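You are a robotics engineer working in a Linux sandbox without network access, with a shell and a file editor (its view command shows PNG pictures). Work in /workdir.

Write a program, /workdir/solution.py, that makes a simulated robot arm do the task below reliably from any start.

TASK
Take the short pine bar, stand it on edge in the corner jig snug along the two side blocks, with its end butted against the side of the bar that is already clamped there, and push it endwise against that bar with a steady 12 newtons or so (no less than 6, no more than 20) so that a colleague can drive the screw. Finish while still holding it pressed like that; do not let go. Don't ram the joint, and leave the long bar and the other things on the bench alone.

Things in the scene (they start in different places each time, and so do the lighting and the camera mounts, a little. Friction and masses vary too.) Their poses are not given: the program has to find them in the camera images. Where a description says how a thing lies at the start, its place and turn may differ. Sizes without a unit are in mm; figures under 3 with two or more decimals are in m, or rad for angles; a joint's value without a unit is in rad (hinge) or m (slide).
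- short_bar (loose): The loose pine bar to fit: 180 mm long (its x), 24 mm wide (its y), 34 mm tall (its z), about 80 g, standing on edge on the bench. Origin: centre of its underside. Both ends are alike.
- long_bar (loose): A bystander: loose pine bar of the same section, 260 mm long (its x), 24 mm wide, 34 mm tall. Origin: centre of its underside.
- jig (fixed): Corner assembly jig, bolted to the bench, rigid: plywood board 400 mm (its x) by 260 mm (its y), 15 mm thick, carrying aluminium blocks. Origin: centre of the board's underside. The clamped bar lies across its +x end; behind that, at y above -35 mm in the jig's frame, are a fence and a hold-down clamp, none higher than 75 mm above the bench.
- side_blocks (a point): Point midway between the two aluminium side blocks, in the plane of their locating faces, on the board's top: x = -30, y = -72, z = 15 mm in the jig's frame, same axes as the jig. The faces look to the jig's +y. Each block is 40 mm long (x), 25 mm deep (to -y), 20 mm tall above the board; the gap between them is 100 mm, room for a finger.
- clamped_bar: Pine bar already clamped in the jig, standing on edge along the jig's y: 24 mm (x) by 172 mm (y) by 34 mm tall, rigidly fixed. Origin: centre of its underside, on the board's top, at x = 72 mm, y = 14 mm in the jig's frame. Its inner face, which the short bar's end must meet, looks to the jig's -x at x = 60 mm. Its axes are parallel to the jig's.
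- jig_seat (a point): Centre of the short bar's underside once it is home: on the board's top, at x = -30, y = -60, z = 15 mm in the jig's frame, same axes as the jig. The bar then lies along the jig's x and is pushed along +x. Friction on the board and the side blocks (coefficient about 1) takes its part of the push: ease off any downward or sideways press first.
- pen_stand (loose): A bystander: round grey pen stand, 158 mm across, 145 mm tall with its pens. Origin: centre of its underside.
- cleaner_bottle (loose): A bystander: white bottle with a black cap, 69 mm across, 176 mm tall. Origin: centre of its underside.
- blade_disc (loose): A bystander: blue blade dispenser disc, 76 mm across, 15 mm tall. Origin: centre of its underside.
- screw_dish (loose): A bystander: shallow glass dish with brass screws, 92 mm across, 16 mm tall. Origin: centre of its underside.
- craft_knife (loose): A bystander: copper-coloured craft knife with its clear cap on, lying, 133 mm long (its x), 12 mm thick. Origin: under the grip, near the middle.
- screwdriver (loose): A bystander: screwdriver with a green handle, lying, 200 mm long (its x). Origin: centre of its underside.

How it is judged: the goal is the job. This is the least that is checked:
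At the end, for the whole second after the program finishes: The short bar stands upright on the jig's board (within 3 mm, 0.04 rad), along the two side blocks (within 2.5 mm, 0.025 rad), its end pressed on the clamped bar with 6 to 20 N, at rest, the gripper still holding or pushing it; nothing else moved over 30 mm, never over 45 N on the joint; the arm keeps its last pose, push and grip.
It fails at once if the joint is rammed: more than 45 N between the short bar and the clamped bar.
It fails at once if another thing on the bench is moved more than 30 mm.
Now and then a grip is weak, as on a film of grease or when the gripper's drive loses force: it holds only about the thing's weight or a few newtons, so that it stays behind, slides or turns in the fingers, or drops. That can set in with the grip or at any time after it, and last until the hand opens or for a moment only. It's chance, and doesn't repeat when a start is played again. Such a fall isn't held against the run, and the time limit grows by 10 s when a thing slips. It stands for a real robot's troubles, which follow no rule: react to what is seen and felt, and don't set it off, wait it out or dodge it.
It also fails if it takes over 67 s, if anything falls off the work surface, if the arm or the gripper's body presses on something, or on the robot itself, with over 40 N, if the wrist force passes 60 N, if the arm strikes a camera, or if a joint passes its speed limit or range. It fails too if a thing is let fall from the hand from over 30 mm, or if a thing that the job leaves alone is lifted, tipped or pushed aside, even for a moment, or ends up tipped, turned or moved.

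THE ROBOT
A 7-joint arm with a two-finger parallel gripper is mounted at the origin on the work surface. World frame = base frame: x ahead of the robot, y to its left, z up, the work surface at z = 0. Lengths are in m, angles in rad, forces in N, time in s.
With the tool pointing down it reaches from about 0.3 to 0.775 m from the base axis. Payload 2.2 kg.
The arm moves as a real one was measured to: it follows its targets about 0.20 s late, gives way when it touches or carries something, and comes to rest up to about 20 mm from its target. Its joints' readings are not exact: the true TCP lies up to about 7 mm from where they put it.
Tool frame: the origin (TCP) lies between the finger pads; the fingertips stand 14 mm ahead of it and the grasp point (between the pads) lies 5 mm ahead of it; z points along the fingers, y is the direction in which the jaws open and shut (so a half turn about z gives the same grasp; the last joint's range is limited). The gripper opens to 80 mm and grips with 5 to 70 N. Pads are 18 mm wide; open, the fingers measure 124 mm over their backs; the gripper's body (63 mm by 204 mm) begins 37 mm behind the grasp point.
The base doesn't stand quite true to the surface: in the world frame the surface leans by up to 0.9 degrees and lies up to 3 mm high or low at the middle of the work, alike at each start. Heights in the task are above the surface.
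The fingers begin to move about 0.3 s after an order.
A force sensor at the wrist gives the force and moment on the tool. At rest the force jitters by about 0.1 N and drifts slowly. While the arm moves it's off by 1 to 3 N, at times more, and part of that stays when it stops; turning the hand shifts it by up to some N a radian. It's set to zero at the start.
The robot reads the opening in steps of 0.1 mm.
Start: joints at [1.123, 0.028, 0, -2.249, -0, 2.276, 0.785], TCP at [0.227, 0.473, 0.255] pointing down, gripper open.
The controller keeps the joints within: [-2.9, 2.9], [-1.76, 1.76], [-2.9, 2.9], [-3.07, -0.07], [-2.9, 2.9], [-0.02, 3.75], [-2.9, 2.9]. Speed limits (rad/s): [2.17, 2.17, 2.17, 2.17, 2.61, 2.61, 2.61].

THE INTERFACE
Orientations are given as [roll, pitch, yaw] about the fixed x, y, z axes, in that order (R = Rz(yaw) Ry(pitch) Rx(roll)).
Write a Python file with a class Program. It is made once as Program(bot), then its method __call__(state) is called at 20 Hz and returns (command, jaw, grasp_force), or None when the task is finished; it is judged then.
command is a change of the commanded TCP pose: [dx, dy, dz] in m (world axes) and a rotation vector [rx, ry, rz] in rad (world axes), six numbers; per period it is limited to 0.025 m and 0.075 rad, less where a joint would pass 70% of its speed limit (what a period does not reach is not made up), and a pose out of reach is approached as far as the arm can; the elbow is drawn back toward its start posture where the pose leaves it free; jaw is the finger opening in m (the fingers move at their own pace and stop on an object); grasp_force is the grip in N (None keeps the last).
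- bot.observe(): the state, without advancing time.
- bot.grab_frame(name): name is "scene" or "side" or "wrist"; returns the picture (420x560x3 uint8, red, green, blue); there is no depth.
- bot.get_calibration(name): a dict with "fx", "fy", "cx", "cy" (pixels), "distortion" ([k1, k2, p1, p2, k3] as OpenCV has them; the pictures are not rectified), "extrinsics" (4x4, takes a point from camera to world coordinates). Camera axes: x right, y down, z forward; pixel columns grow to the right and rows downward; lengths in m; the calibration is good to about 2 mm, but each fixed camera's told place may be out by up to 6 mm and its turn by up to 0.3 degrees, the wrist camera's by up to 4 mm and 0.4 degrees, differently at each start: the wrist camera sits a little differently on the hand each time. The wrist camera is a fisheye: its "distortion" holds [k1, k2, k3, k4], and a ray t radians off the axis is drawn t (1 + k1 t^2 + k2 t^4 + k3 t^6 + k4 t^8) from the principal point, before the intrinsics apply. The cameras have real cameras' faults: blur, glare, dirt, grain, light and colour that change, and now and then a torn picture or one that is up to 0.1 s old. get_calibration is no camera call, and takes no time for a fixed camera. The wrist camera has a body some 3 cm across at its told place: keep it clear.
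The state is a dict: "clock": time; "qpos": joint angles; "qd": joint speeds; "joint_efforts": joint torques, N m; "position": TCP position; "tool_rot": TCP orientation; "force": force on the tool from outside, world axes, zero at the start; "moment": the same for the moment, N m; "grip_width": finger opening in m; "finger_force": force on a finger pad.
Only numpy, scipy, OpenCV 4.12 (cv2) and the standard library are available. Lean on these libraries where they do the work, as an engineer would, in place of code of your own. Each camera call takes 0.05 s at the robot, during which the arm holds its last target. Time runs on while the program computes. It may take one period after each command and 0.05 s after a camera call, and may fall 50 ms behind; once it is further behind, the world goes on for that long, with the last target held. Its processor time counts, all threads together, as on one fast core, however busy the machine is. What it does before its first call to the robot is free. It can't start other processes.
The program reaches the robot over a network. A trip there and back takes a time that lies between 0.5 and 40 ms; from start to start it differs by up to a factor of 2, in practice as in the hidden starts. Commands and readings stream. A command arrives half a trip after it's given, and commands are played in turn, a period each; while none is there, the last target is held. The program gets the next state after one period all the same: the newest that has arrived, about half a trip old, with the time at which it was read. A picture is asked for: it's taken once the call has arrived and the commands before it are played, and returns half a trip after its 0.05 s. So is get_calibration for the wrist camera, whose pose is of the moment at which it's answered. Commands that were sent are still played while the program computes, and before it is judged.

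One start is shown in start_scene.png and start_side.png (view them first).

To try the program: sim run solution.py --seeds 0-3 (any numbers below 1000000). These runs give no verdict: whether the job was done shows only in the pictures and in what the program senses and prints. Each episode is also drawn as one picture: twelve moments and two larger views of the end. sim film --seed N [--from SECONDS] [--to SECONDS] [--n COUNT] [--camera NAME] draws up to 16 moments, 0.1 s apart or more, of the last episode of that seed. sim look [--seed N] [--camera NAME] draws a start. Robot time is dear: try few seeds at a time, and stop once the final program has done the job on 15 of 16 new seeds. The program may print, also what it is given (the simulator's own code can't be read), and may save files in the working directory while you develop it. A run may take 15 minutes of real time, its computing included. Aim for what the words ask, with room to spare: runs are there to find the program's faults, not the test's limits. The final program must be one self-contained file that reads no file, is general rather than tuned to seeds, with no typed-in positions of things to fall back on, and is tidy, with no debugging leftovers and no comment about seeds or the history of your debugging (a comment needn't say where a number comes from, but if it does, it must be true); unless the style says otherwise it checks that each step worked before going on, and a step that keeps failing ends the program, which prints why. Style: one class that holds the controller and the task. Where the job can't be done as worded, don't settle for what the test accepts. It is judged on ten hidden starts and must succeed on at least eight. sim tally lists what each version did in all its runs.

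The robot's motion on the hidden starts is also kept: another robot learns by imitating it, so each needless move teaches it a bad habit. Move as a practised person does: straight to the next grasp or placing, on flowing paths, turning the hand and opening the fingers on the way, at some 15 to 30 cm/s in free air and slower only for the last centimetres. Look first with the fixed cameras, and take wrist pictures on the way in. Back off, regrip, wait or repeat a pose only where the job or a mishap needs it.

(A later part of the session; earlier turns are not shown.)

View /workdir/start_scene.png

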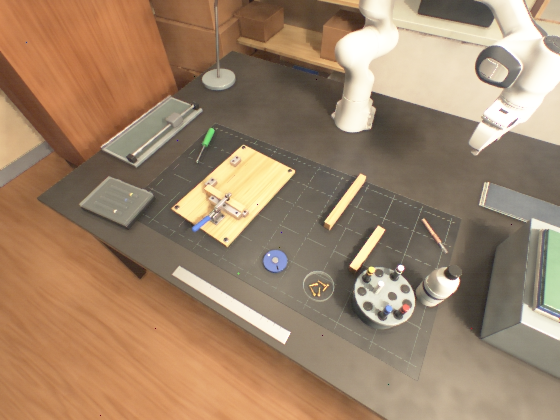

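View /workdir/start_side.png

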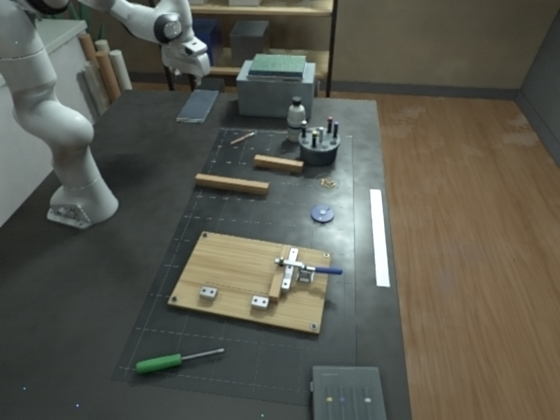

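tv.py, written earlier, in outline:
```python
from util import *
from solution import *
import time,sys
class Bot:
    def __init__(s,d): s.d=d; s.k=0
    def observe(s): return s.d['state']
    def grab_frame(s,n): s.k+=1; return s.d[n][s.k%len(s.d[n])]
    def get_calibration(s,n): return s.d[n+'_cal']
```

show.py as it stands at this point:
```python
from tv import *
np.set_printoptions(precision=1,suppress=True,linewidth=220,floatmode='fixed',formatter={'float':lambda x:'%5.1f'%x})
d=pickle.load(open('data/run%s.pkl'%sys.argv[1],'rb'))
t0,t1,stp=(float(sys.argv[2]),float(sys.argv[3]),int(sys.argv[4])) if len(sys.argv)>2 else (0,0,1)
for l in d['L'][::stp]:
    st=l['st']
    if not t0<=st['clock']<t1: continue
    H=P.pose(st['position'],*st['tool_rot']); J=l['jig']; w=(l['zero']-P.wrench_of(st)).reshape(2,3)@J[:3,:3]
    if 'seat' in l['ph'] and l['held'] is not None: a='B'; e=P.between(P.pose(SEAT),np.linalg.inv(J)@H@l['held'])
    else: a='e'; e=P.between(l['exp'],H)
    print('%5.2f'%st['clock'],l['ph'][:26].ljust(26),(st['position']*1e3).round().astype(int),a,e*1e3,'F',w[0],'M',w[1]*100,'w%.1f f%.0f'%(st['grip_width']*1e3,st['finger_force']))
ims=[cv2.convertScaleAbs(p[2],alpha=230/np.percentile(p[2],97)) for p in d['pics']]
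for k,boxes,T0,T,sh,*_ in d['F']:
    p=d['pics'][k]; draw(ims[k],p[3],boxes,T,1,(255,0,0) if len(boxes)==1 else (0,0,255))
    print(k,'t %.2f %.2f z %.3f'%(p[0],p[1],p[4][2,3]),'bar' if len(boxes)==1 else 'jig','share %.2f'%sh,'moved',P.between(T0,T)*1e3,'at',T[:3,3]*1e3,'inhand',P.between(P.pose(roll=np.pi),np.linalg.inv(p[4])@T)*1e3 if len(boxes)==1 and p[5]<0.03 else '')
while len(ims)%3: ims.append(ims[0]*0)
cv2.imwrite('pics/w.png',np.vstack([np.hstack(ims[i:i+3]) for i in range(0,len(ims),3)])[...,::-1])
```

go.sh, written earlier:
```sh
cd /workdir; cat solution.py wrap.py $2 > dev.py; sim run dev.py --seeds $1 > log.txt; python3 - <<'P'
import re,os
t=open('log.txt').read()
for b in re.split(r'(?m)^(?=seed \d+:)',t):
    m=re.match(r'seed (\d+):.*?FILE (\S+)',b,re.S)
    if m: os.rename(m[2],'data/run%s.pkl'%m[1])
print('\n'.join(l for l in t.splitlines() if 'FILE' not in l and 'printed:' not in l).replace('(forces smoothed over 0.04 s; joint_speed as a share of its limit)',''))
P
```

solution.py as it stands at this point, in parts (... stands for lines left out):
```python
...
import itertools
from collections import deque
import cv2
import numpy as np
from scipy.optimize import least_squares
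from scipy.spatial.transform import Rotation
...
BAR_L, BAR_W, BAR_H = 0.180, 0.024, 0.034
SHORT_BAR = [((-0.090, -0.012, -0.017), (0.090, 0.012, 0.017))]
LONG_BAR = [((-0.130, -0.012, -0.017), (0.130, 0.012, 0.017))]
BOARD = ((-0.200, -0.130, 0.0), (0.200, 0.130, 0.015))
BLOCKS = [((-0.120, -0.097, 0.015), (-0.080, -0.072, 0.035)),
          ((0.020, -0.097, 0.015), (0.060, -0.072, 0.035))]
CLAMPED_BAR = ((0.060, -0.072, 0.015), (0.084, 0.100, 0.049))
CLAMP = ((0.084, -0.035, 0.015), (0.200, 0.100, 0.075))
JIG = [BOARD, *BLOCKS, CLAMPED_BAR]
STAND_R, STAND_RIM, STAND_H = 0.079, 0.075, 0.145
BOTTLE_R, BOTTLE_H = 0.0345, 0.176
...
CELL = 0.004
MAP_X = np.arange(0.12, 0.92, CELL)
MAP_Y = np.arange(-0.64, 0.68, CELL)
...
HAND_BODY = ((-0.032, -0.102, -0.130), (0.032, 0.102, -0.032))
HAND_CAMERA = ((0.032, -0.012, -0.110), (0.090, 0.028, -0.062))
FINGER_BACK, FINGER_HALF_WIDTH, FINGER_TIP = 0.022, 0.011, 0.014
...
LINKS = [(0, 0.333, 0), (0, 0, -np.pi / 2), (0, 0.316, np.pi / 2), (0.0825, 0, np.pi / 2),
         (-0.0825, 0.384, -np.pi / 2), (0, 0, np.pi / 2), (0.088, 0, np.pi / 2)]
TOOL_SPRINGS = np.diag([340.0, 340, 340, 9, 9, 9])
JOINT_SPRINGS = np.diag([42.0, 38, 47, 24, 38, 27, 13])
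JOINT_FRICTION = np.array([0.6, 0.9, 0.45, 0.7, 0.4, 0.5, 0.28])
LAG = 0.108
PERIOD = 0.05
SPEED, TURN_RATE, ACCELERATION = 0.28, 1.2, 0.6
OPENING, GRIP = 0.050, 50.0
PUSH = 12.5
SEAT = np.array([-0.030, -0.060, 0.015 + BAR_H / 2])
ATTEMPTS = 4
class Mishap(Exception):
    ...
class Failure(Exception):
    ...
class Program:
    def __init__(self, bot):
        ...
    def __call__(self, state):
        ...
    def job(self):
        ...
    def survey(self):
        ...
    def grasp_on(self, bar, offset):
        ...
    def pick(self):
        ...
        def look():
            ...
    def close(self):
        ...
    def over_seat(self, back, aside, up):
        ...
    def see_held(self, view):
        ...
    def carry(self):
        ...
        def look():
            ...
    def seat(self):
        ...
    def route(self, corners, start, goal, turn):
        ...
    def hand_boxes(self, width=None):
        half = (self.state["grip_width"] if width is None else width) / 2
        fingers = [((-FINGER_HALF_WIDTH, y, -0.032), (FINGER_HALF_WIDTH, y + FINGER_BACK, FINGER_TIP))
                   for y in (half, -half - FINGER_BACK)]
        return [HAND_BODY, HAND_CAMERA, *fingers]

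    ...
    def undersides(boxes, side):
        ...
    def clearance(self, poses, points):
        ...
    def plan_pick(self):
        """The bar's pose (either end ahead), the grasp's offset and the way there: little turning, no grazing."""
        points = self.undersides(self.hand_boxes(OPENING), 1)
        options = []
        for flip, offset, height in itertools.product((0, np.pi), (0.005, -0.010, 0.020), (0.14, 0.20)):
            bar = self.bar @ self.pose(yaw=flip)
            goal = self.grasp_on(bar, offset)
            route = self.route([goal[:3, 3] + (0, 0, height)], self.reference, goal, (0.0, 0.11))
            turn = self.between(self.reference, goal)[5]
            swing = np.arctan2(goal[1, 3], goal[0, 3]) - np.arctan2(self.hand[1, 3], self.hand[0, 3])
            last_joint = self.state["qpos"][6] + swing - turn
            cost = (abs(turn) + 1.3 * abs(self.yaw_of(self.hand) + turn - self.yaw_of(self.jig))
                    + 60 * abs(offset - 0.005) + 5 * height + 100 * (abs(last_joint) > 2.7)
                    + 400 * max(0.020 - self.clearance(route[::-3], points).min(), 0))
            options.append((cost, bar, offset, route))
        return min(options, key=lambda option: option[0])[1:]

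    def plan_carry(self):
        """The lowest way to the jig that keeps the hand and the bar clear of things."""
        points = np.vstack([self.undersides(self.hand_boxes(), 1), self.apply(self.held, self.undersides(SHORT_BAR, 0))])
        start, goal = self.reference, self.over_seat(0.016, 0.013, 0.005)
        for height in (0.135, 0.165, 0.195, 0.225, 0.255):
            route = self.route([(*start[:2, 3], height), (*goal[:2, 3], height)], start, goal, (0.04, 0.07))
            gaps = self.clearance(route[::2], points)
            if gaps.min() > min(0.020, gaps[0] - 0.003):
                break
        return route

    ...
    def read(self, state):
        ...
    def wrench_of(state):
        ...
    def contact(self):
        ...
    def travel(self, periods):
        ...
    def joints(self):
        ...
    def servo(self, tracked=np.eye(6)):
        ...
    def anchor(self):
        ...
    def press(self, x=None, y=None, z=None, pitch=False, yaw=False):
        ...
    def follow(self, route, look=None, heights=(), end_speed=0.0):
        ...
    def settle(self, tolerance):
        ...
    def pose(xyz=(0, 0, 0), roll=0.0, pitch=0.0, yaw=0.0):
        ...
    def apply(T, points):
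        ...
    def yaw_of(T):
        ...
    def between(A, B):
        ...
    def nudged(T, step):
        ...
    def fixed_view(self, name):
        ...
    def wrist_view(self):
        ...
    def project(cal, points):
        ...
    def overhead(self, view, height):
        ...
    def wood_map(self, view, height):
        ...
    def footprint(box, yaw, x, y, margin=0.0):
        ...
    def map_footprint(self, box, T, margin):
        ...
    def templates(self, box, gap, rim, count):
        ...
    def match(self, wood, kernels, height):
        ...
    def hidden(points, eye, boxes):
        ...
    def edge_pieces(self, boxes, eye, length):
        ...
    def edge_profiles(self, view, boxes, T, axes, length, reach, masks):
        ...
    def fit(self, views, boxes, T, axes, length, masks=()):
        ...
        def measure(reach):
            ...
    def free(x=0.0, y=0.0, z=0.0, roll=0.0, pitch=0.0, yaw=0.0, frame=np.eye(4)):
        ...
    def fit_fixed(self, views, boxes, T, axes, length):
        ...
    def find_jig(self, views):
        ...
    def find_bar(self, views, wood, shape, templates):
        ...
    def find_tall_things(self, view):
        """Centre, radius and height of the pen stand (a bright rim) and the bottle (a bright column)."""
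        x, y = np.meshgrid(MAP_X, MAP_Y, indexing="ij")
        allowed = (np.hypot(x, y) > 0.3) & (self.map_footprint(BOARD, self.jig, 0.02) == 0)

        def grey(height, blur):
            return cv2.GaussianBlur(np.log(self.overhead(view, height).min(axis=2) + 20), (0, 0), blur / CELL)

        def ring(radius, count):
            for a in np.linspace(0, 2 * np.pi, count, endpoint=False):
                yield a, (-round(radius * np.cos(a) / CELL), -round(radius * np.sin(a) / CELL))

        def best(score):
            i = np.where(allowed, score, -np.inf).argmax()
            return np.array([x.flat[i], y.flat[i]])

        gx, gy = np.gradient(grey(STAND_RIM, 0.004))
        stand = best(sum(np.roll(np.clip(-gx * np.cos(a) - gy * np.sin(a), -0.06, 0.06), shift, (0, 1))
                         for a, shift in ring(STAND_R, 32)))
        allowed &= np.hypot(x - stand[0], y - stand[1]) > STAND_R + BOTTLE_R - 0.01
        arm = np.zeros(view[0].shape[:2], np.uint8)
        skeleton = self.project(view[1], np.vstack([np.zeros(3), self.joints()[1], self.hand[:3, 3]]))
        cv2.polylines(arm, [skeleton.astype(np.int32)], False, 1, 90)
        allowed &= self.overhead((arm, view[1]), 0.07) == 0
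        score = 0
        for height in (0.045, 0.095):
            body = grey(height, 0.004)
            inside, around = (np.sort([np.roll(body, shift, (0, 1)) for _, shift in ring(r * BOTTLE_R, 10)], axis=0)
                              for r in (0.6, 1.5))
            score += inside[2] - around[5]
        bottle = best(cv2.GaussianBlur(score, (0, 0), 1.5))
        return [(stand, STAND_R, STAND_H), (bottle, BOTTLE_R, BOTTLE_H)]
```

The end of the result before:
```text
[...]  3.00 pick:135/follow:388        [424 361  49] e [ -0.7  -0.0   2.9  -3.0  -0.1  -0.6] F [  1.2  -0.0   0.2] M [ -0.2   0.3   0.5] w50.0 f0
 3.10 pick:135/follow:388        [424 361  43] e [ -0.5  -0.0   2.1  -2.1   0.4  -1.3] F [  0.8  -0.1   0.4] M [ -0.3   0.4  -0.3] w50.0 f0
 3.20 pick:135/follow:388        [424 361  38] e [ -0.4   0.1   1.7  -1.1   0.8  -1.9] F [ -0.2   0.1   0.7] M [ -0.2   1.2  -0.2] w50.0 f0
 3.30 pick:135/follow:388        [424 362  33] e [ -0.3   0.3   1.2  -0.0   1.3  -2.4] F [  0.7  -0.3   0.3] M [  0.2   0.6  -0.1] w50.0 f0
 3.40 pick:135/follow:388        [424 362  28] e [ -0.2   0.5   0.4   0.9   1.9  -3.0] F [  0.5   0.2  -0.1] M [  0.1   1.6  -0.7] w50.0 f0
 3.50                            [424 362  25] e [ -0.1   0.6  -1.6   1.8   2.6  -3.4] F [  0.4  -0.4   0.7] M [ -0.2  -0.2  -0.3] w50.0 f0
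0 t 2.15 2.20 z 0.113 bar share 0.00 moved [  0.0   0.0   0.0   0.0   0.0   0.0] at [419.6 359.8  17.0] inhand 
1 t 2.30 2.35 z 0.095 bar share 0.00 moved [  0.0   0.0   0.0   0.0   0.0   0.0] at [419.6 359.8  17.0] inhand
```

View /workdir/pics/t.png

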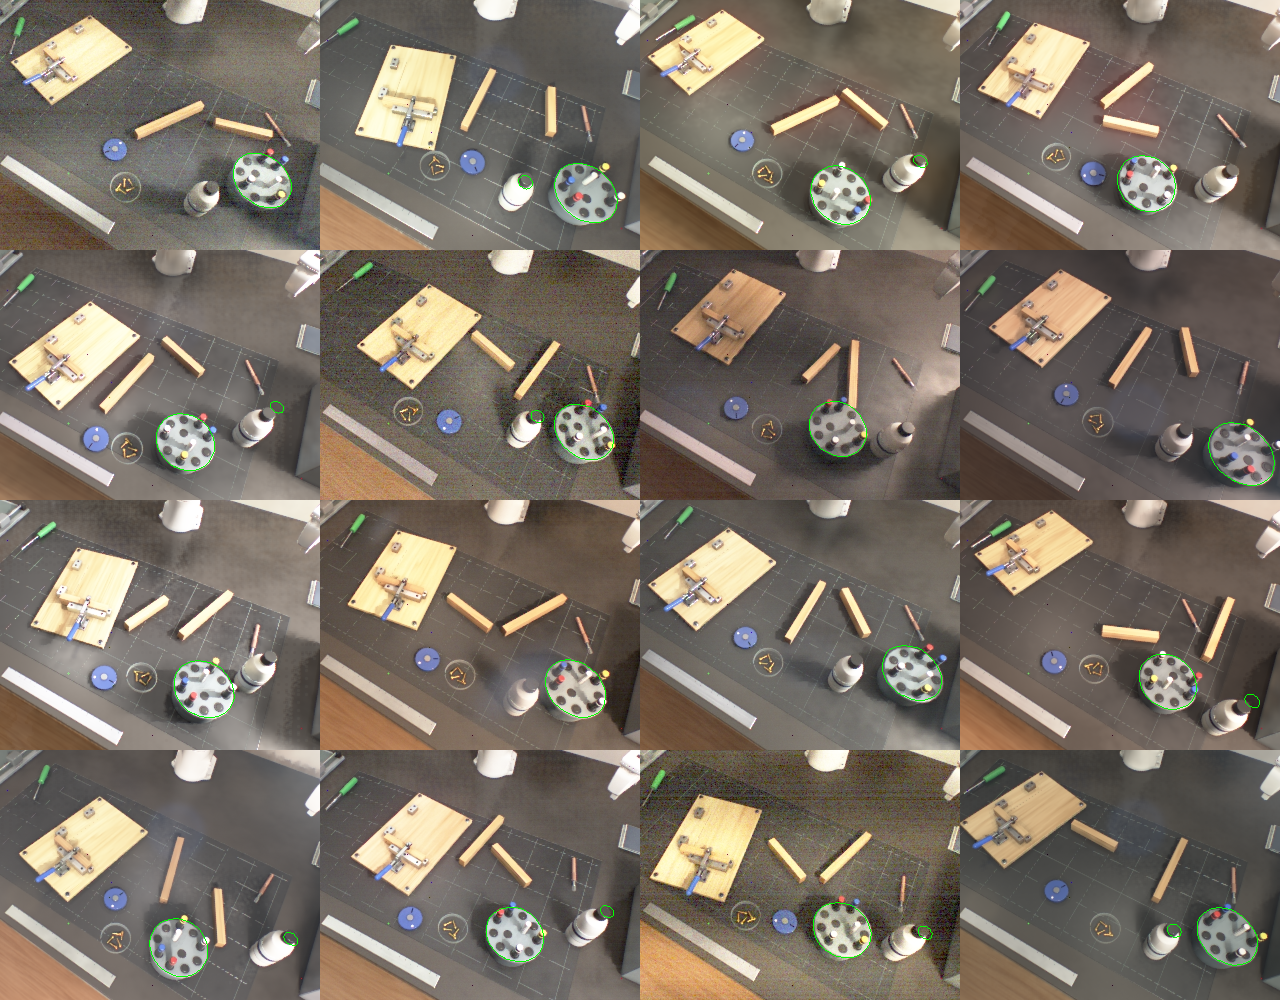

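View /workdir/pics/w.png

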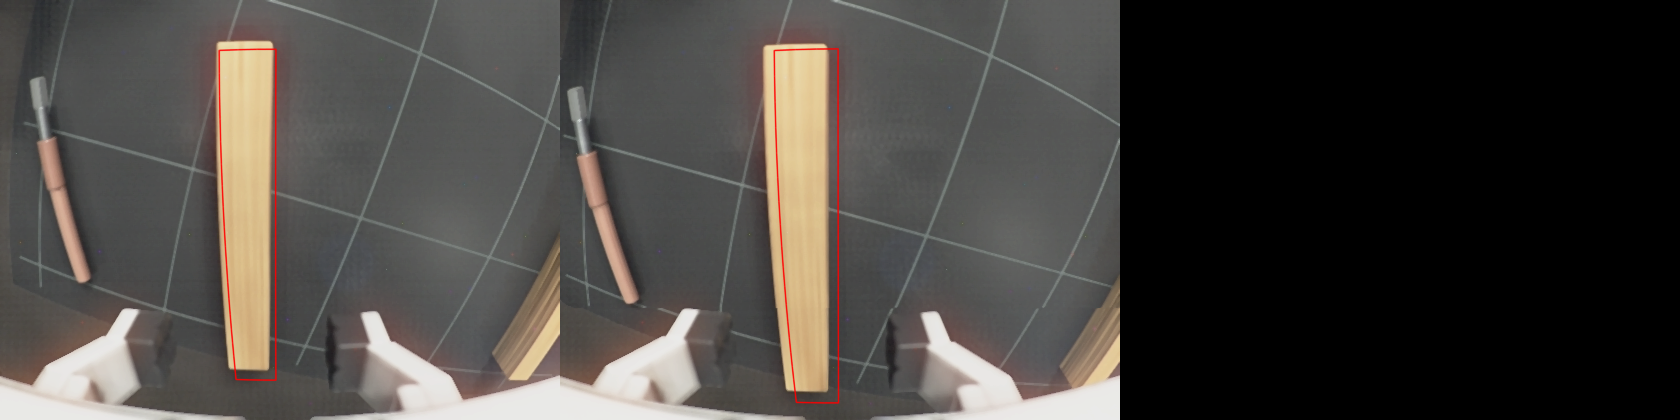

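```bash
cd /workdir; python3 - <<'E'
from tv import *
ims=[]
for i in (0,3,6,7,8,9):
    d=load(i); P=Program(Bot(d)); P.survey(); print(i,P.tall_things[1][0])
    v=P.fixed_view('scene'); w=P.fixed_view('side')
    ims.append(np.hstack([P.overhead(v,0.045),P.overhead(v,0.11),P.overhead(w,0.11)]))
cv2.imwrite('pics/t.png',np.vstack(ims)[...,::-1])
E
```

View /workdir/pics/t.png

```text
0 [0.776 0.656]
3 [ 0.38  -0.616]
6 [ 0.824 -0.572]
7 [0.772 0.652]
8 [0.804 0.656]
9 [ 0.368 -0.616]
[ WARN:0@5.880] global loadsave.cpp:1063 imwrite_ Unsupported depth image for selected encoder is fallbacked to CV_8U.
```

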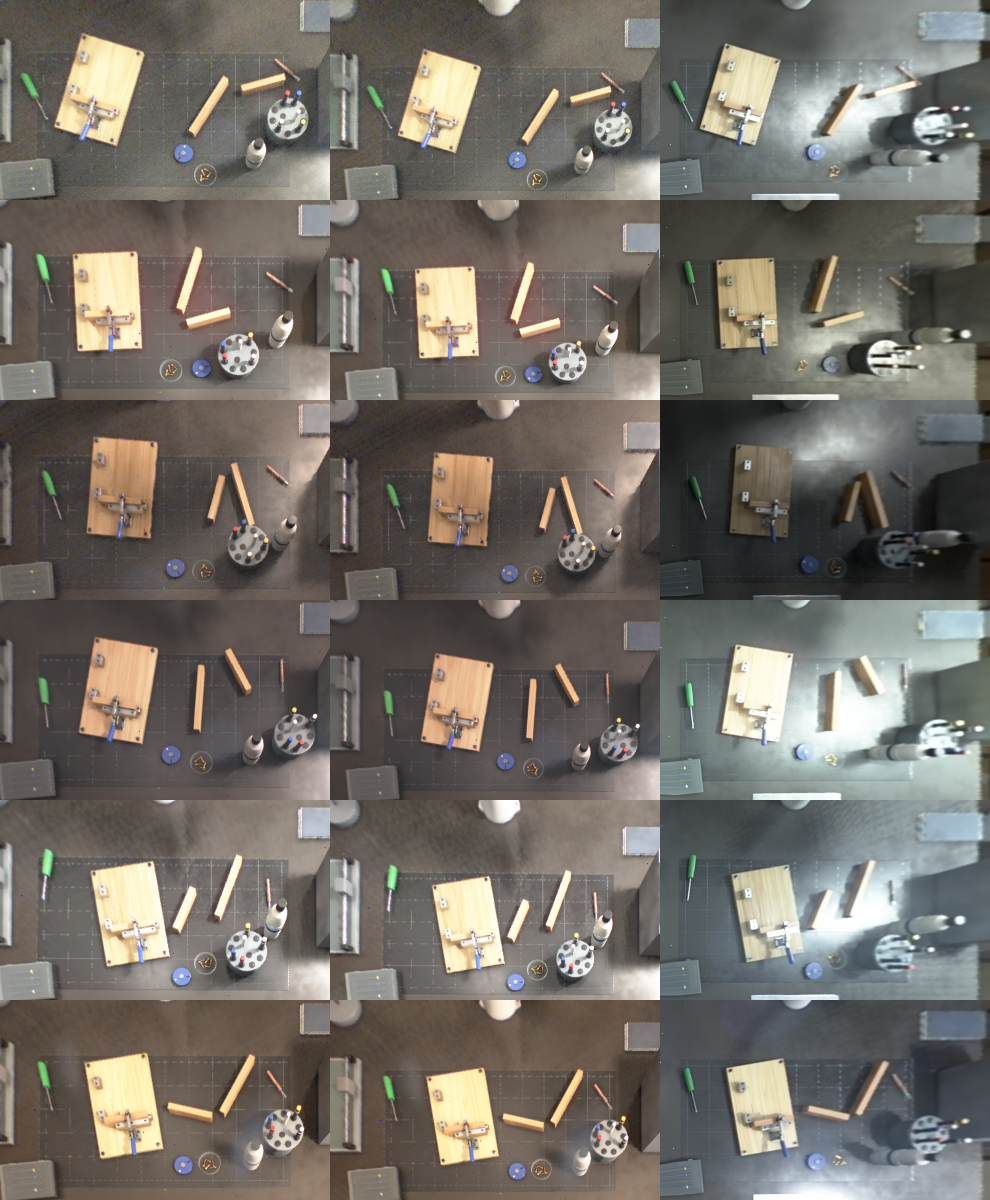

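```bash
cd /workdir; python3 - <<'E'
s=open('solution.py').read()
s=s.replace('''        allowed = (np.hypot(x, y) > 0.3) & (self.map_footprint(BOARD, self.jig, 0.02) == 0)
''','''        allowed = np.pad(np.hypot(x, y)[18:-18, 18:-18] > 0.3, 18)
        for box, T in ((BOARD, self.jig), (LONG_BAR[0], self.long_bar), (SHORT_BAR[0], self.bar)):
            allowed &= self.map_footprint(box, T, 0.02) == 0
''').replace("(0.045, 0.095)","(0.06, 0.115)")
s=s.replace("return [HAND_BODY, HAND_CAMERA, *fingers]","return [HAND_BODY, *fingers]")
s=s.replace("self.undersides(self.hand_boxes(OPENING), 1)","self.undersides([HAND_CAMERA, *self.hand_boxes(OPENING)], 1)")
s=s.replace("np.vstack([self.undersides(self.hand_boxes(), 1), self.apply","np.vstack([self.undersides([HAND_CAMERA, *self.hand_boxes()], 1),\n                            self.apply")
open('solution.py','w').write(s)
E
python3 tv.py >/dev/null; bash go.sh 1; python3 show.py 1 2 30 2
```

View /workdir/pics/t.png

View /workdir/pics/w.png

```text
seed 1: ran (14.52 s, 0.74 s of it while the program computed)
  peaks : {'wrist_N': 13.95, 'joint_speed': 0.23}
    end F,M [12.2 -1.6 -1.7] [ -27.  -298.3  -29.5] bar-seat [12.1  1.2  5.1  9.8 12.8  1.6]
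seed 1 drawn, picture: /workdir/pics/film_19_1.png
1 run
 2.00 pick:135/follow:389        [397 368 160] e [ -3.6  -5.9  12.0  -4.8  -0.6  22.0] F [ -0.2   0.0   0.5] M [  5.2   7.1   1.4] w50.0 f0
 2.10 pick:135/follow:389        [410 362 144] e [ -0.7  -7.2  10.4  -6.1  -0.3   2.1] F [  0.0  -0.1   0.4] M [  2.1   4.5   3.4] w50.0 f0
 2.20 pick:135/follow:389        [418 357 128] e [  1.6  -8.2   7.8  -9.4  -0.9  -1.5] F [ -1.2  -0.2   1.6] M [  4.2   6.7   0.5] w50.0 f0
 2.35 pick:135/follow:389        [424 356 106] e [ -0.4  -8.3   3.9 -12.3  -1.1  -0.2] F [ -0.2  -0.3   0.1] M [  0.1   4.8   0.2] w50.0 f0
 2.45 pick:135/follow:389        [425 357  95] e [ -5.6  -8.1   7.4 -12.9   0.3   5.7] F [  1.1   0.7   0.2] M [ -0.8  -2.8   0.3] w50.0 f0
 2.60 pick:135/follow:389        [430 362  84] e [ -3.9  -4.4   3.1  -9.8  -0.1   4.3] F [  0.7  -0.9   0.0] M [ -2.5   0.8  -0.3] w50.0 f0
 2.70 pick:135/follow:389        [433 365  78] e [ -2.8  -2.9   4.1  -8.4  -0.5   3.7] F [  0.6   0.3  -0.7] M [ -1.0   0.6  -0.3] w50.0 f0
 2.80 pick:135/follow:389        [436 368  71] e [ -1.5  -1.3   4.9  -6.4  -1.0   3.3] F [  0.6  -0.3  -0.9] M [ -2.4   2.0  -0.7] w50.0 f0
 2.90 pick:135/follow:389        [438 370  64] e [ -0.4  -0.2   4.7  -4.9  -1.0   3.0] F [  0.9  -0.8  -0.1] M [ -2.0   2.1  -0.1] w50.0 f0
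 3.00 pick:135/follow:389        [439 371  57] e [  0.2   0.4   3.7  -3.9  -0.5   2.5] F [  1.2  -0.1   0.2] M [ -1.9   2.0   0.1] w50.0 f0
 3.10 pick:135/follow:389        [440 371  49] e [  0.4   0.6   2.4  -3.0   0.1   1.9] F [  0.7  -0.1   0.4] M [ -0.8   1.5   0.2] w50.0 f0
 3.20 pick:135/follow:389        [440 372  43] e [  0.5   0.8   1.3  -2.1   0.8   1.4] F [ -0.2   0.1   0.7] M [  0.2   1.9   0.9] w50.0 f0
 3.30 pick:135/follow:389        [440 372  37] e [  0.5   0.9   0.7  -1.0   1.4   0.8] F [  0.7  -0.4   0.4] M [ -1.3   1.1  -0.1] w50.0 f0
 3.40 pick:135/follow:389        [441 372  32] e [  0.6   0.9   0.3   0.1   2.0   0.1] F [  0.5   0.3  -0.2] M [ -0.1   0.9   0.1] w50.0 f0
 3.50 pick:135/follow:389        [441 372  28] e [  0.6   1.0  -0.3   1.2   2.6  -0.5] F [  0.5  -0.4   0.7] M [ -1.0   0.6  -1.1] w50.0 f0
 3.60 pick:139/close:147         [441 372  25] e [  0.6   1.1  -0.9   2.3   3.3  -1.2] F [  0.3  -0.1   0.9] M [  0.2   1.0  -0.2] w50.0 f0
 3.70 pick:139/close:147         [441 372  23] e [  0.7   1.1  -1.4   3.4   3.8  -1.9] F [  0.6  -0.1   0.9] M [  0.5   0.9  -0.4] w50.0 f0
 3.80 pick:139/close:147         [441 372  22] e [  0.7   1.1  -1.4   4.4   3.8  -2.4] F [  0.3  -0.5   0.7] M [  0.0  -0.1  -0.9] w50.0 f0
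 3.90 pick:139/close:147         [441 372  22] e [  0.9   1.2  -0.9   5.2   2.9  -2.5] F [  0.7  -0.7   0.2] M [  0.1   1.2  -0.0] w50.0 f0
 4.00 pick:139/close:147         [441 372  22] e [  1.0   1.3  -0.7   5.5   2.4  -2.5] F [  0.5  -0.6   0.2] M [  0.3   0.8  -0.6] w43.8 f0
 4.10 pick:139/close:147         [441 372  22] e [  1.0   1.3  -0.6   5.3   2.2  -1.9] F [  0.6  -0.6   0.4] M [ -0.1   0.3  -0.5] w34.3 f0
 4.20 pick:139/close:147         [441 372  22] e [  1.0   1.3  -0.5   3.7   1.0  -1.4] F [  0.6  -0.4   0.3] M [ -2.3   0.1  -0.6] w24.3 f0
 4.30 pick:139/close:147         [441 372  22] e [  1.1   1.2  -0.4   1.7  -0.6  -1.9] F [  0.5  -0.6   0.6] M [ -1.0  -1.0   0.2] w23.7 f50
 4.55 carry:184/follow:389       [441 372  22] e [  1.1   1.2  -2.7  -1.3  -2.8  -3.0] F [  0.8  -0.5   0.2] M [ -4.0  -8.0   0.4] w23.7 f50
 4.65 carry:184/follow:389       [441 372  22] e [  1.1   1.2  -4.9  -1.7  -3.3  -2.6] F [  0.8   0.1   0.7] M [ -0.3  -5.8  -0.2] w23.7 f50
 4.75 carry:184/follow:389       [442 373  24] e [  1.6   1.6  -9.8  -1.4  -5.7  -1.8] F [  0.2  -0.3   1.1] M [ -0.2   3.6  -0.6] w23.7 f50
 4.85 carry:184/follow:389       [442 373  28] e [  2.1   2.4 -16.6  -1.2  -6.9  -3.1] F [  0.0   0.1   1.4] M [  0.9   2.0   0.7] w23.7 f50
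 4.95 carry:184/follow:389       [443 375  39] e [  2.6   3.8 -21.3  -1.4  -5.9  -4.0] F [  1.6   0.6   2.5] M [  0.3   1.2   0.1] w23.7 f50
 5.05 carry:184/follow:389       [444 377  57] e [  3.1   7.4 -19.4  -0.6  -4.4  -3.7] F [  1.9  -0.3   1.8] M [ -0.5   2.9   0.7] w23.7 f50
 5.15 carry:184/follow:389       [444 378  79] e [  3.0  13.2 -12.2   2.2  -3.9  -1.6] F [  0.5  -0.4   0.1] M [ -9.2   3.0  -1.6] w23.7 f50
 5.25 carry:184/follow:389       [446 373 100] e [  2.5  18.3  -4.4   5.4  -3.7  -5.2] F [  0.2  -2.2   1.9] M [-10.9   3.9  -0.3] w23.7 f50
 5.35 carry:184/follow:389       [448 363 116] e [  1.9  22.1   0.9   7.1  -3.2  -8.1] F [  1.2   0.1  -0.2] M [-10.1   2.3   0.4] w23.7 f50
 5.45 carry:184/follow:389       [451 345 127] e [  2.0  24.4   3.5   9.5  -4.7 -10.8] F [ -0.2  -1.3   0.7] M [-12.4   3.4   0.7] w23.7 f50
 5.55 carry:184/follow:389       [456 320 133] e [  2.4  22.6   4.1   7.9  -3.3 -13.1] F [ -0.7  -0.2  -0.5] M [ -8.0   2.7   0.2] w23.7 f50
 5.65 carry:184/follow:389       [461 290 136] e [  2.7  17.9   4.0   3.2   1.8 -15.3] F [ -1.0  -0.2   2.1] M [ -0.1   2.1  -0.1] w23.7 f50
 5.75 carry:184/follow:389       [466 258 137] e [  2.9  13.1   3.7  -0.2   5.2 -16.5] F [ -0.5  -2.3   1.6] M [  4.3   4.1   0.2] w23.7 f50
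 5.85 carry:184/follow:389       [471 228 137] e [  2.3  10.0   3.1  -2.2   6.3 -16.2] F [  0.6   0.1   1.1] M [  5.0   3.8   0.2] w23.7 f50
 5.95 carry:184/follow:389       [475 199 137] e [  0.9   8.6   2.5  -3.6   6.6 -14.8] F [  1.8  -0.7   1.7] M [  2.1   3.6   0.6] w23.7 f50
 6.05 carry:184/follow:389       [478 172 137] e [ -0.6   8.4   2.1  -4.7   6.6 -12.8] F [  0.2   1.4  -0.5] M [  1.4   2.8  -0.1] w23.7 f50
 6.15 carry:184/follow:389       [482 144 137] e [ -2.1   8.5   2.0  -5.7   6.3 -10.6] F [ -0.3  -0.6   1.0] M [  0.6   4.1  -0.2] w23.7 f50
 6.25 carry:184/follow:389       [486 117 137] e [ -3.3   8.7   2.3  -6.0   5.9  -9.2] F [  0.1  -1.5  -0.2] M [  1.4   3.0   0.3] w23.7 f50
 6.35 carry:184/follow:389       [490  90 138] e [ -4.5   8.9   2.7  -5.2   5.7  -8.4] F [  1.5  -0.5   1.6] M [  1.4   3.8   0.1] w23.7 f50
 6.45 carry:184/follow:389       [494  62 138] e [ -5.6   9.1   3.0  -3.9   5.3  -8.1] F [ -0.5   0.3   1.8] M [  2.2   6.2  -0.6] w23.7 f50
 6.55 carry:184/follow:389       [497  35 138] e [ -7.9   9.5   3.3  -2.3   4.8  -7.7] F [  0.6  -1.7   0.0] M [  2.5   0.6   0.1] w23.7 f50
 6.65 carry:184/follow:389       [500   9 139] e [ -9.4  10.4   4.2  -1.8   1.3  -7.3] F [  1.2   0.9   0.8] M [  1.0  -1.2  -0.3] w23.7 f50
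 6.75 carry:184/follow:389       [505 -18 140] e [ -9.6  11.6   5.3  -2.6  -0.3  -6.7] F [  0.0   0.1   0.3] M [  1.3   0.6  -0.5] w23.7 f50
 6.85 carry:184/follow:389       [510 -44 140] e [ -9.7  12.4   6.9  -2.6   0.7  -6.5] F [  0.4  -1.1   1.8] M [  1.0   3.0   0.2] w23.7 f50
 6.95 carry:184/follow:389       [515 -71 139] e [ -9.6  11.5   9.4  -1.9   0.4  -6.5] F [  2.6  -1.2   0.1] M [  2.6   1.1  -0.3] w23.7 f50
 7.05 carry:184/follow:389       [520 -97 137] e [ -8.9   7.6  11.7  -1.3  -3.1  -6.7] F [ -0.8   0.3   1.0] M [  6.7   3.5  -0.3] w23.7 f50
 7.15 carry:184/follow:389       [ 523 -121  131] e [ -9.1   1.7  13.1  -0.9  -2.5  -7.2] F [  0.4  -1.6   0.4] M [ 10.5   0.7   0.6] w23.7 f50
 7.25 carry:184/follow:389       [ 525 -139  124] e [ -9.6  -3.7  13.2  -0.9   2.7  -7.2] F [  1.1   1.2   1.1] M [ 14.6  -3.2  -0.1] w23.7 f50
 7.35 carry:184/follow:389       [ 527 -149  114] e [ -9.0  -5.9  12.3   0.2   6.3  -5.4] F [  2.2   1.2   0.2] M [ 14.4  -1.7   1.0] w23.7 f50
 7.45 carry:184/follow:389       [ 530 -153  103] e [ -7.3  -5.0  10.0   1.5   8.0  -2.5] F [  0.3   0.3  -0.4] M [  9.9  -0.5   0.8] w23.7 f50
 7.55 carry:184/follow:389       [ 532 -152   92] e [ -6.6  -0.5  11.3   2.0   8.8   1.6] F [  1.3   0.8   0.9] M [  6.1   2.1   0.7] w23.7 f50
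 7.83 carry:184/follow:389       [ 536 -148   72] e [ -6.0   6.7  -0.7   1.1  15.6   9.1] F [  0.9  -1.2   0.4] M [  0.2   3.2  -0.5] w23.7 f50
 7.92 carry:184/follow:389       [ 539 -149   70] e [ -5.0   6.6   1.0   0.6  15.2   7.1] F [  1.1   0.1   0.5] M [  0.7  -0.4   0.9] w23.7 f50
 8.03 carry:184/follow:389       [ 543 -152   69] e [ -2.8   5.4   3.9   1.3   9.1   4.1] F [  0.4  -1.3   0.3] M [  1.9   2.3  -0.3] w23.7 f50
 8.12 carry:184/follow:389       [ 546 -155   66] e [ -0.9   3.1   5.4   2.3   3.6   1.9] F [ -0.2   0.0   0.5] M [  3.1   1.6  -0.4] w23.7 f50
 8.22 carry:184/follow:389       [ 548 -158   61] e [  0.1   0.8   5.2   2.8   0.8   0.4] F [  0.6  -0.5   1.1] M [  4.4   0.2   0.0] w23.7 f50
 8.32 carry:184/follow:389       [ 549 -160   56] e [  0.4  -0.7   3.7   3.5  -0.1  -0.8] F [  0.9  -0.4   0.8] M [  4.7  -2.0   0.4] w23.7 f50
 8.43 carry:184/follow:389       [ 549 -160   50] e [  0.5  -1.0   1.8   4.5  -0.3  -1.9] F [  0.6  -0.1   0.9] M [  4.9  -3.2  -0.2] w23.7 f50
 8.53 seat:193                   [ 549 -160   45] B [ -8.7   6.4   7.6   5.1  -1.4  -2.2] F [  0.1  -0.3  -0.2] M [ -0.4  -8.1  -0.6] w23.7 f50
 8.62 seat:193                   [ 550 -160   42] B [ -8.2   6.2   5.1   6.0  -2.0  -2.5] F [  0.8  -0.1  -5.0] M [ 11.2 -82.2  -7.7] w23.7 f50
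 8.72 seat:193                   [ 551 -160   43] B [ -7.8   5.7   5.4   5.9  -3.2  -3.1] F [  1.2  -0.2  -4.7] M [ -1.8 -79.7   1.5] w23.7 f50
 8.82 seat:193                   [ 551 -160   43] B [ -7.6   5.7   5.6   6.0   0.1  -1.3] F [  0.8  -0.2  -3.3] M [ -5.7 -51.4   2.4] w23.7 f50
 8.93 seat:193                   [ 551 -160   42] B [ -7.6   5.8   5.3   5.1   4.9  -0.2] F [  0.6  -0.7  -2.5] M [ -9.1 -33.8   4.2] w23.7 f50
 9.03 seat:193                   [ 551 -160   42] B [ -7.5   6.0   4.7   3.5   9.3   0.5] F [  0.2  -0.1  -2.6] M [ -7.0 -36.6   3.7] w23.7 f50
 9.12 seat:193                   [ 551 -160   41] B [ -7.4   6.0   4.3   1.5  12.8   0.6] F [  0.1  -0.4  -3.5] M [ -8.5 -33.8   4.8] w23.7 f50
 9.22 seat:193                   [ 551 -160   41] B [ -7.3   6.0   4.0  -0.2  16.0   0.4] F [ -0.4  -0.4  -4.3] M [ -8.1 -30.9   4.5] w23.7 f50
 9.32 seat:200                   [ 551 -160   41] B [ -7.3   6.1   4.0  -1.1  19.5   0.3] F [  0.0  -0.6  -3.7] M [ -5.9 -16.7   2.7] w23.7 f50
 9.43 seat:200                   [ 551 -160   41] B [ -7.3   6.1   4.0  -1.9  22.4   0.5] F [  0.4  -0.8  -3.4] M [-11.1 -17.1   3.9] w23.7 f50
 9.53 seat:200                   [ 551 -160   41] B [ -7.3   6.0   4.0  -1.2  22.0   0.3] F [  1.0  -1.2  -5.4] M [-19.0 -27.9  -1.4] w23.7 f50
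 9.62 seat:200                   [ 551 -160   41] B [ -7.2   5.4   4.0   2.3  19.0  -2.8] F [ -0.2  -0.8  -4.5] M [-17.5 -15.2   0.3] w23.7 f50
 9.72 seat:200                   [ 551 -162   41] B [ -7.5   3.8   4.2   5.4  14.8  -7.7] F [ -0.8  -0.6  -3.3] M [-15.7 -19.6   4.7] w23.7 f50
 9.82 seat:200                   [ 551 -164   42] B [ -8.0   1.7   4.5   8.0  11.8  -9.5] F [  0.4  -3.2  -3.6] M [-64.1 -35.7 -20.0] w23.7 f50
 9.93 seat:200                   [ 551 -164   42] B [ -8.0   1.7   4.6  11.1   9.7  -7.6] F [  0.7  -3.8  -2.8] M [-76.2 -44.8  -8.2] w23.7 f50
10.03 seat:200                   [ 551 -164   42] B [ -8.0   1.5   4.7  12.8   8.2  -7.2] F [  0.8  -4.6  -2.7] M [-97.0 -52.7 -16.9] w23.7 f50
10.12 seat:211                   [ 551 -165   42] B [ -8.0   1.4   4.9  10.1   5.2  -4.7] F [ -0.2  -4.7  -3.4] M [-101.2 -42.9 -14.4] w23.7 f50
10.22 seat:211                   [ 551 -165   42] B [ -8.1   1.2   5.2   5.8   3.3  -0.4] F [  0.4  -4.7  -2.4] M [-104.2 -55.2  -7.9] w23.7 f50
10.32 seat:211                   [ 552 -165   42] B [ -8.0   1.2   5.3   3.4   4.9  -0.4] F [  1.0  -3.6  -2.2] M [-81.9 -55.6  -9.2] w23.7 f50
10.43 seat:211                   [ 552 -164   43] B [ -7.3   1.3   5.6   1.4   5.2  -1.0] F [  0.7  -2.6  -1.2] M [-54.6 -34.0 -15.2] w23.7 f50
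10.53 seat:211                   [ 554 -164   44] B [ -5.2   1.5   6.6   0.5   2.0  -2.2] F [  0.4  -1.1   0.0] M [-31.4  -7.9  -9.5] w23.7 f50
10.62 seat:211                   [ 557 -163   44] B [ -2.0   1.6   7.3  -0.4  -2.2  -2.8] F [ -0.7  -0.4   0.8] M [-23.0  -4.8  -5.8] w23.7 f50
10.72 seat:211                   [ 560 -162   44] B [  1.2   1.5   7.3  -0.2  -4.9  -1.0] F [  0.1  -0.7   0.1] M [-19.2  -3.2  -5.6] w23.7 f50
10.82 seat:211                   [ 563 -162   44] B [  3.5   1.4   6.8   3.3  -3.9  -0.1] F [  0.4  -2.2  -1.3] M [-31.2 -22.0  -6.7] w23.7 f50
10.93 seat:211                   [ 565 -161   44] B [  5.6   1.4   6.5   7.9  -0.8  -1.4] F [  0.4  -1.5  -0.8] M [-33.1 -24.1  -9.6] w23.7 f50
11.03 seat:211                   [ 567 -160   44] B [  8.2   1.6   6.4  10.4   1.3  -3.7] F [  0.7  -1.5  -0.8] M [-30.9 -15.8 -10.0] w23.7 f50
11.12 seat:211                   [ 570 -159   43] B [ 10.8   1.6   6.3  11.4   3.5  -4.4] F [  0.1  -1.6  -0.0] M [-32.0 -12.3  -9.0] w23.7 f50
11.22 seat:211                   [ 572 -159   43] B [ 13.2   1.6   6.1  11.6   5.4  -4.1] F [  0.5  -1.8  -0.7] M [-34.3 -15.5  -9.4] w23.7 f50
11.32 seat:211                   [ 574 -158   43] B [ 15.6   1.5   5.9  11.6   6.5  -3.5] F [  0.3  -2.3  -0.8] M [-35.5 -17.8 -11.0] w23.7 f50
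11.43 seat:211                   [ 575 -158   43] B [ 16.5   1.5   5.6  12.6  10.9  -3.1] F [  2.9  -1.7  -1.3] M [-37.5 -72.1 -14.3] w23.7 f50
11.53 seat:211                   [ 575 -158   42] B [ 16.6   1.5   5.2  13.2  15.2  -2.9] F [  4.2  -2.0  -1.7] M [-49.0 -94.8 -16.7] w23.7 f50
11.62 seat:211                   [ 575 -158   42] B [ 16.7   1.5   4.8  13.1  16.5  -2.4] F [  5.8  -2.1  -2.6] M [-44.9 -133.3 -15.7] w23.7 f50
11.72 seat:211                   [ 575 -158   42] B [ 16.7   1.5   4.8  13.2  16.5  -2.6] F [  6.8  -1.7  -2.8] M [-40.9 -157.4 -18.3] w23.7 f50
11.82 seat:211                   [ 575 -158   42] B [ 16.8   1.5   4.8  13.1  16.4  -2.8] F [  8.1  -1.6  -2.7] M [-37.3 -182.9 -21.5] w23.7 f50
11.93 seat:211                   [ 575 -158   42] B [ 16.8   1.5   4.8  13.2  16.3  -2.8] F [  9.3  -1.7  -2.9] M [-38.0 -208.7 -22.2] w23.7 f50
12.03 seat:211                   [ 575 -158   42] B [ 16.9   1.6   4.8  13.6  16.1  -2.3] F [ 10.1  -1.7  -3.0] M [-40.1 -229.2 -18.8] w23.7 f50
12.12 seat:211                   [ 576 -158   42] B [ 16.9   1.5   4.8  14.4  15.5  -1.9] F [ 10.5  -1.8  -3.0] M [-41.8 -241.1 -18.1] w23.7 f50
12.22 seat:211                   [ 576 -158   42] B [ 16.9   1.5   4.8  15.5  14.8  -1.7] F [ 11.4  -2.3  -3.8] M [-49.7 -259.7 -20.4] w23.7 f50
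12.32 seat:211                   [ 576 -158   42] B [ 17.0   1.5   4.8  16.4  14.0  -1.7] F [ 12.3  -2.6  -4.0] M [-58.8 -284.7 -20.5] w23.7 f50
12.43 seat:211                   [ 576 -158   42] B [ 17.0   1.4   4.8  16.8  13.4  -1.8] F [ 13.2  -2.9  -3.8] M [-63.1 -301.0 -21.2] w23.7 f50
12.53 seat:211                   [ 576 -158   42] B [ 17.0   1.5   4.8  15.1  10.6  -1.7] F [ 12.2  -2.2  -2.9] M [-48.5 -288.9 -19.7] w23.7 f50
12.62 seat:211                   [ 576 -158   42] B [ 17.0   1.6   4.8  12.6   7.3  -2.0] F [ 11.6  -2.1  -2.2] M [-39.2 -288.9 -19.4] w23.7 f50
12.72 seat:211                   [ 576 -158   42] B [ 17.0   1.6   4.8  11.3   6.4  -2.8] F [ 11.2  -1.6  -1.6] M [-29.0 -278.2 -23.6] w23.7 f50
12.82 seat:211                   [ 576 -158   42] B [ 17.0   1.6   4.8  10.7   6.7  -3.6] F [ 11.4  -1.6  -1.3] M [-26.1 -280.0 -30.6] w23.7 f50
12.93 seat:211                   [ 576 -158   42] B [ 17.1   1.6   4.9  10.2   6.9  -3.7] F [ 11.5  -1.3  -1.5] M [-24.4 -285.5 -30.7] w23.7 f50
13.03 seat:211                   [ 576 -158   42] B [ 17.0   1.6   4.8   9.9   7.2  -3.7] F [ 11.9  -1.4  -1.7] M [-23.9 -287.8 -30.8] w23.7 f50
0 t 2.25 2.30 z 0.113 bar share 0.86 moved [ 14.3   6.7  -2.1   0.0   0.0 -15.2] at [433.8 366.6  14.9] inhand 
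1 t 2.45 2.50 z 0.091 bar share 0.75 moved [  1.4   3.1   2.6   0.0   0.0   7.7] at [435.2 369.7  17.5] inhand 
2 t 4.35 4.40 z 0.022 bar share 0.75 moved [  3.3   2.6   3.3   0.0   0.4  15.1] at [438.3 373.1  20.8] inhand [ -2.5  -1.6   1.3   0.1   1.0 -15.1]
3 t 7.55 7.61 z 0.086 jig share 0.60 moved [  0.1  -2.8   2.3   0.0   0.0 -10.5] at [567.0 -96.3   2.3] inhand 
3 t 7.55 7.61 z 0.086 bar share 0.27 moved [ -4.8  -0.7  -0.0  -5.0  18.6 -11.3] at [525.3 -150.4  84.9] inhand [ -7.3  -2.2   1.3   0.2 -18.1  -3.6]
4 t 7.72 7.78 z 0.073 jig share 0.73 moved [ -1.0  -1.5   1.4   0.0   0.0   3.3] at [566.0 -97.8   3.7] inhand 
4 t 7.72 7.78 z 0.073 bar share 0.50 moved [ -4.4  -0.8   0.0  -5.7  20.0  -4.2] at [527.9 -147.9  72.2] inhand [ -6.9  -2.0   1.3  -0.0 -19.7 -10.7]
5 t 13.07 13.12 z 0.042 bar share 0.75 moved [ -4.7  -1.7   0.2  -1.4   5.3   5.2] at [563.8 -159.2  40.8] inhand [-11.8  -1.5   1.0  -0.0 -25.2 -15.8]
```

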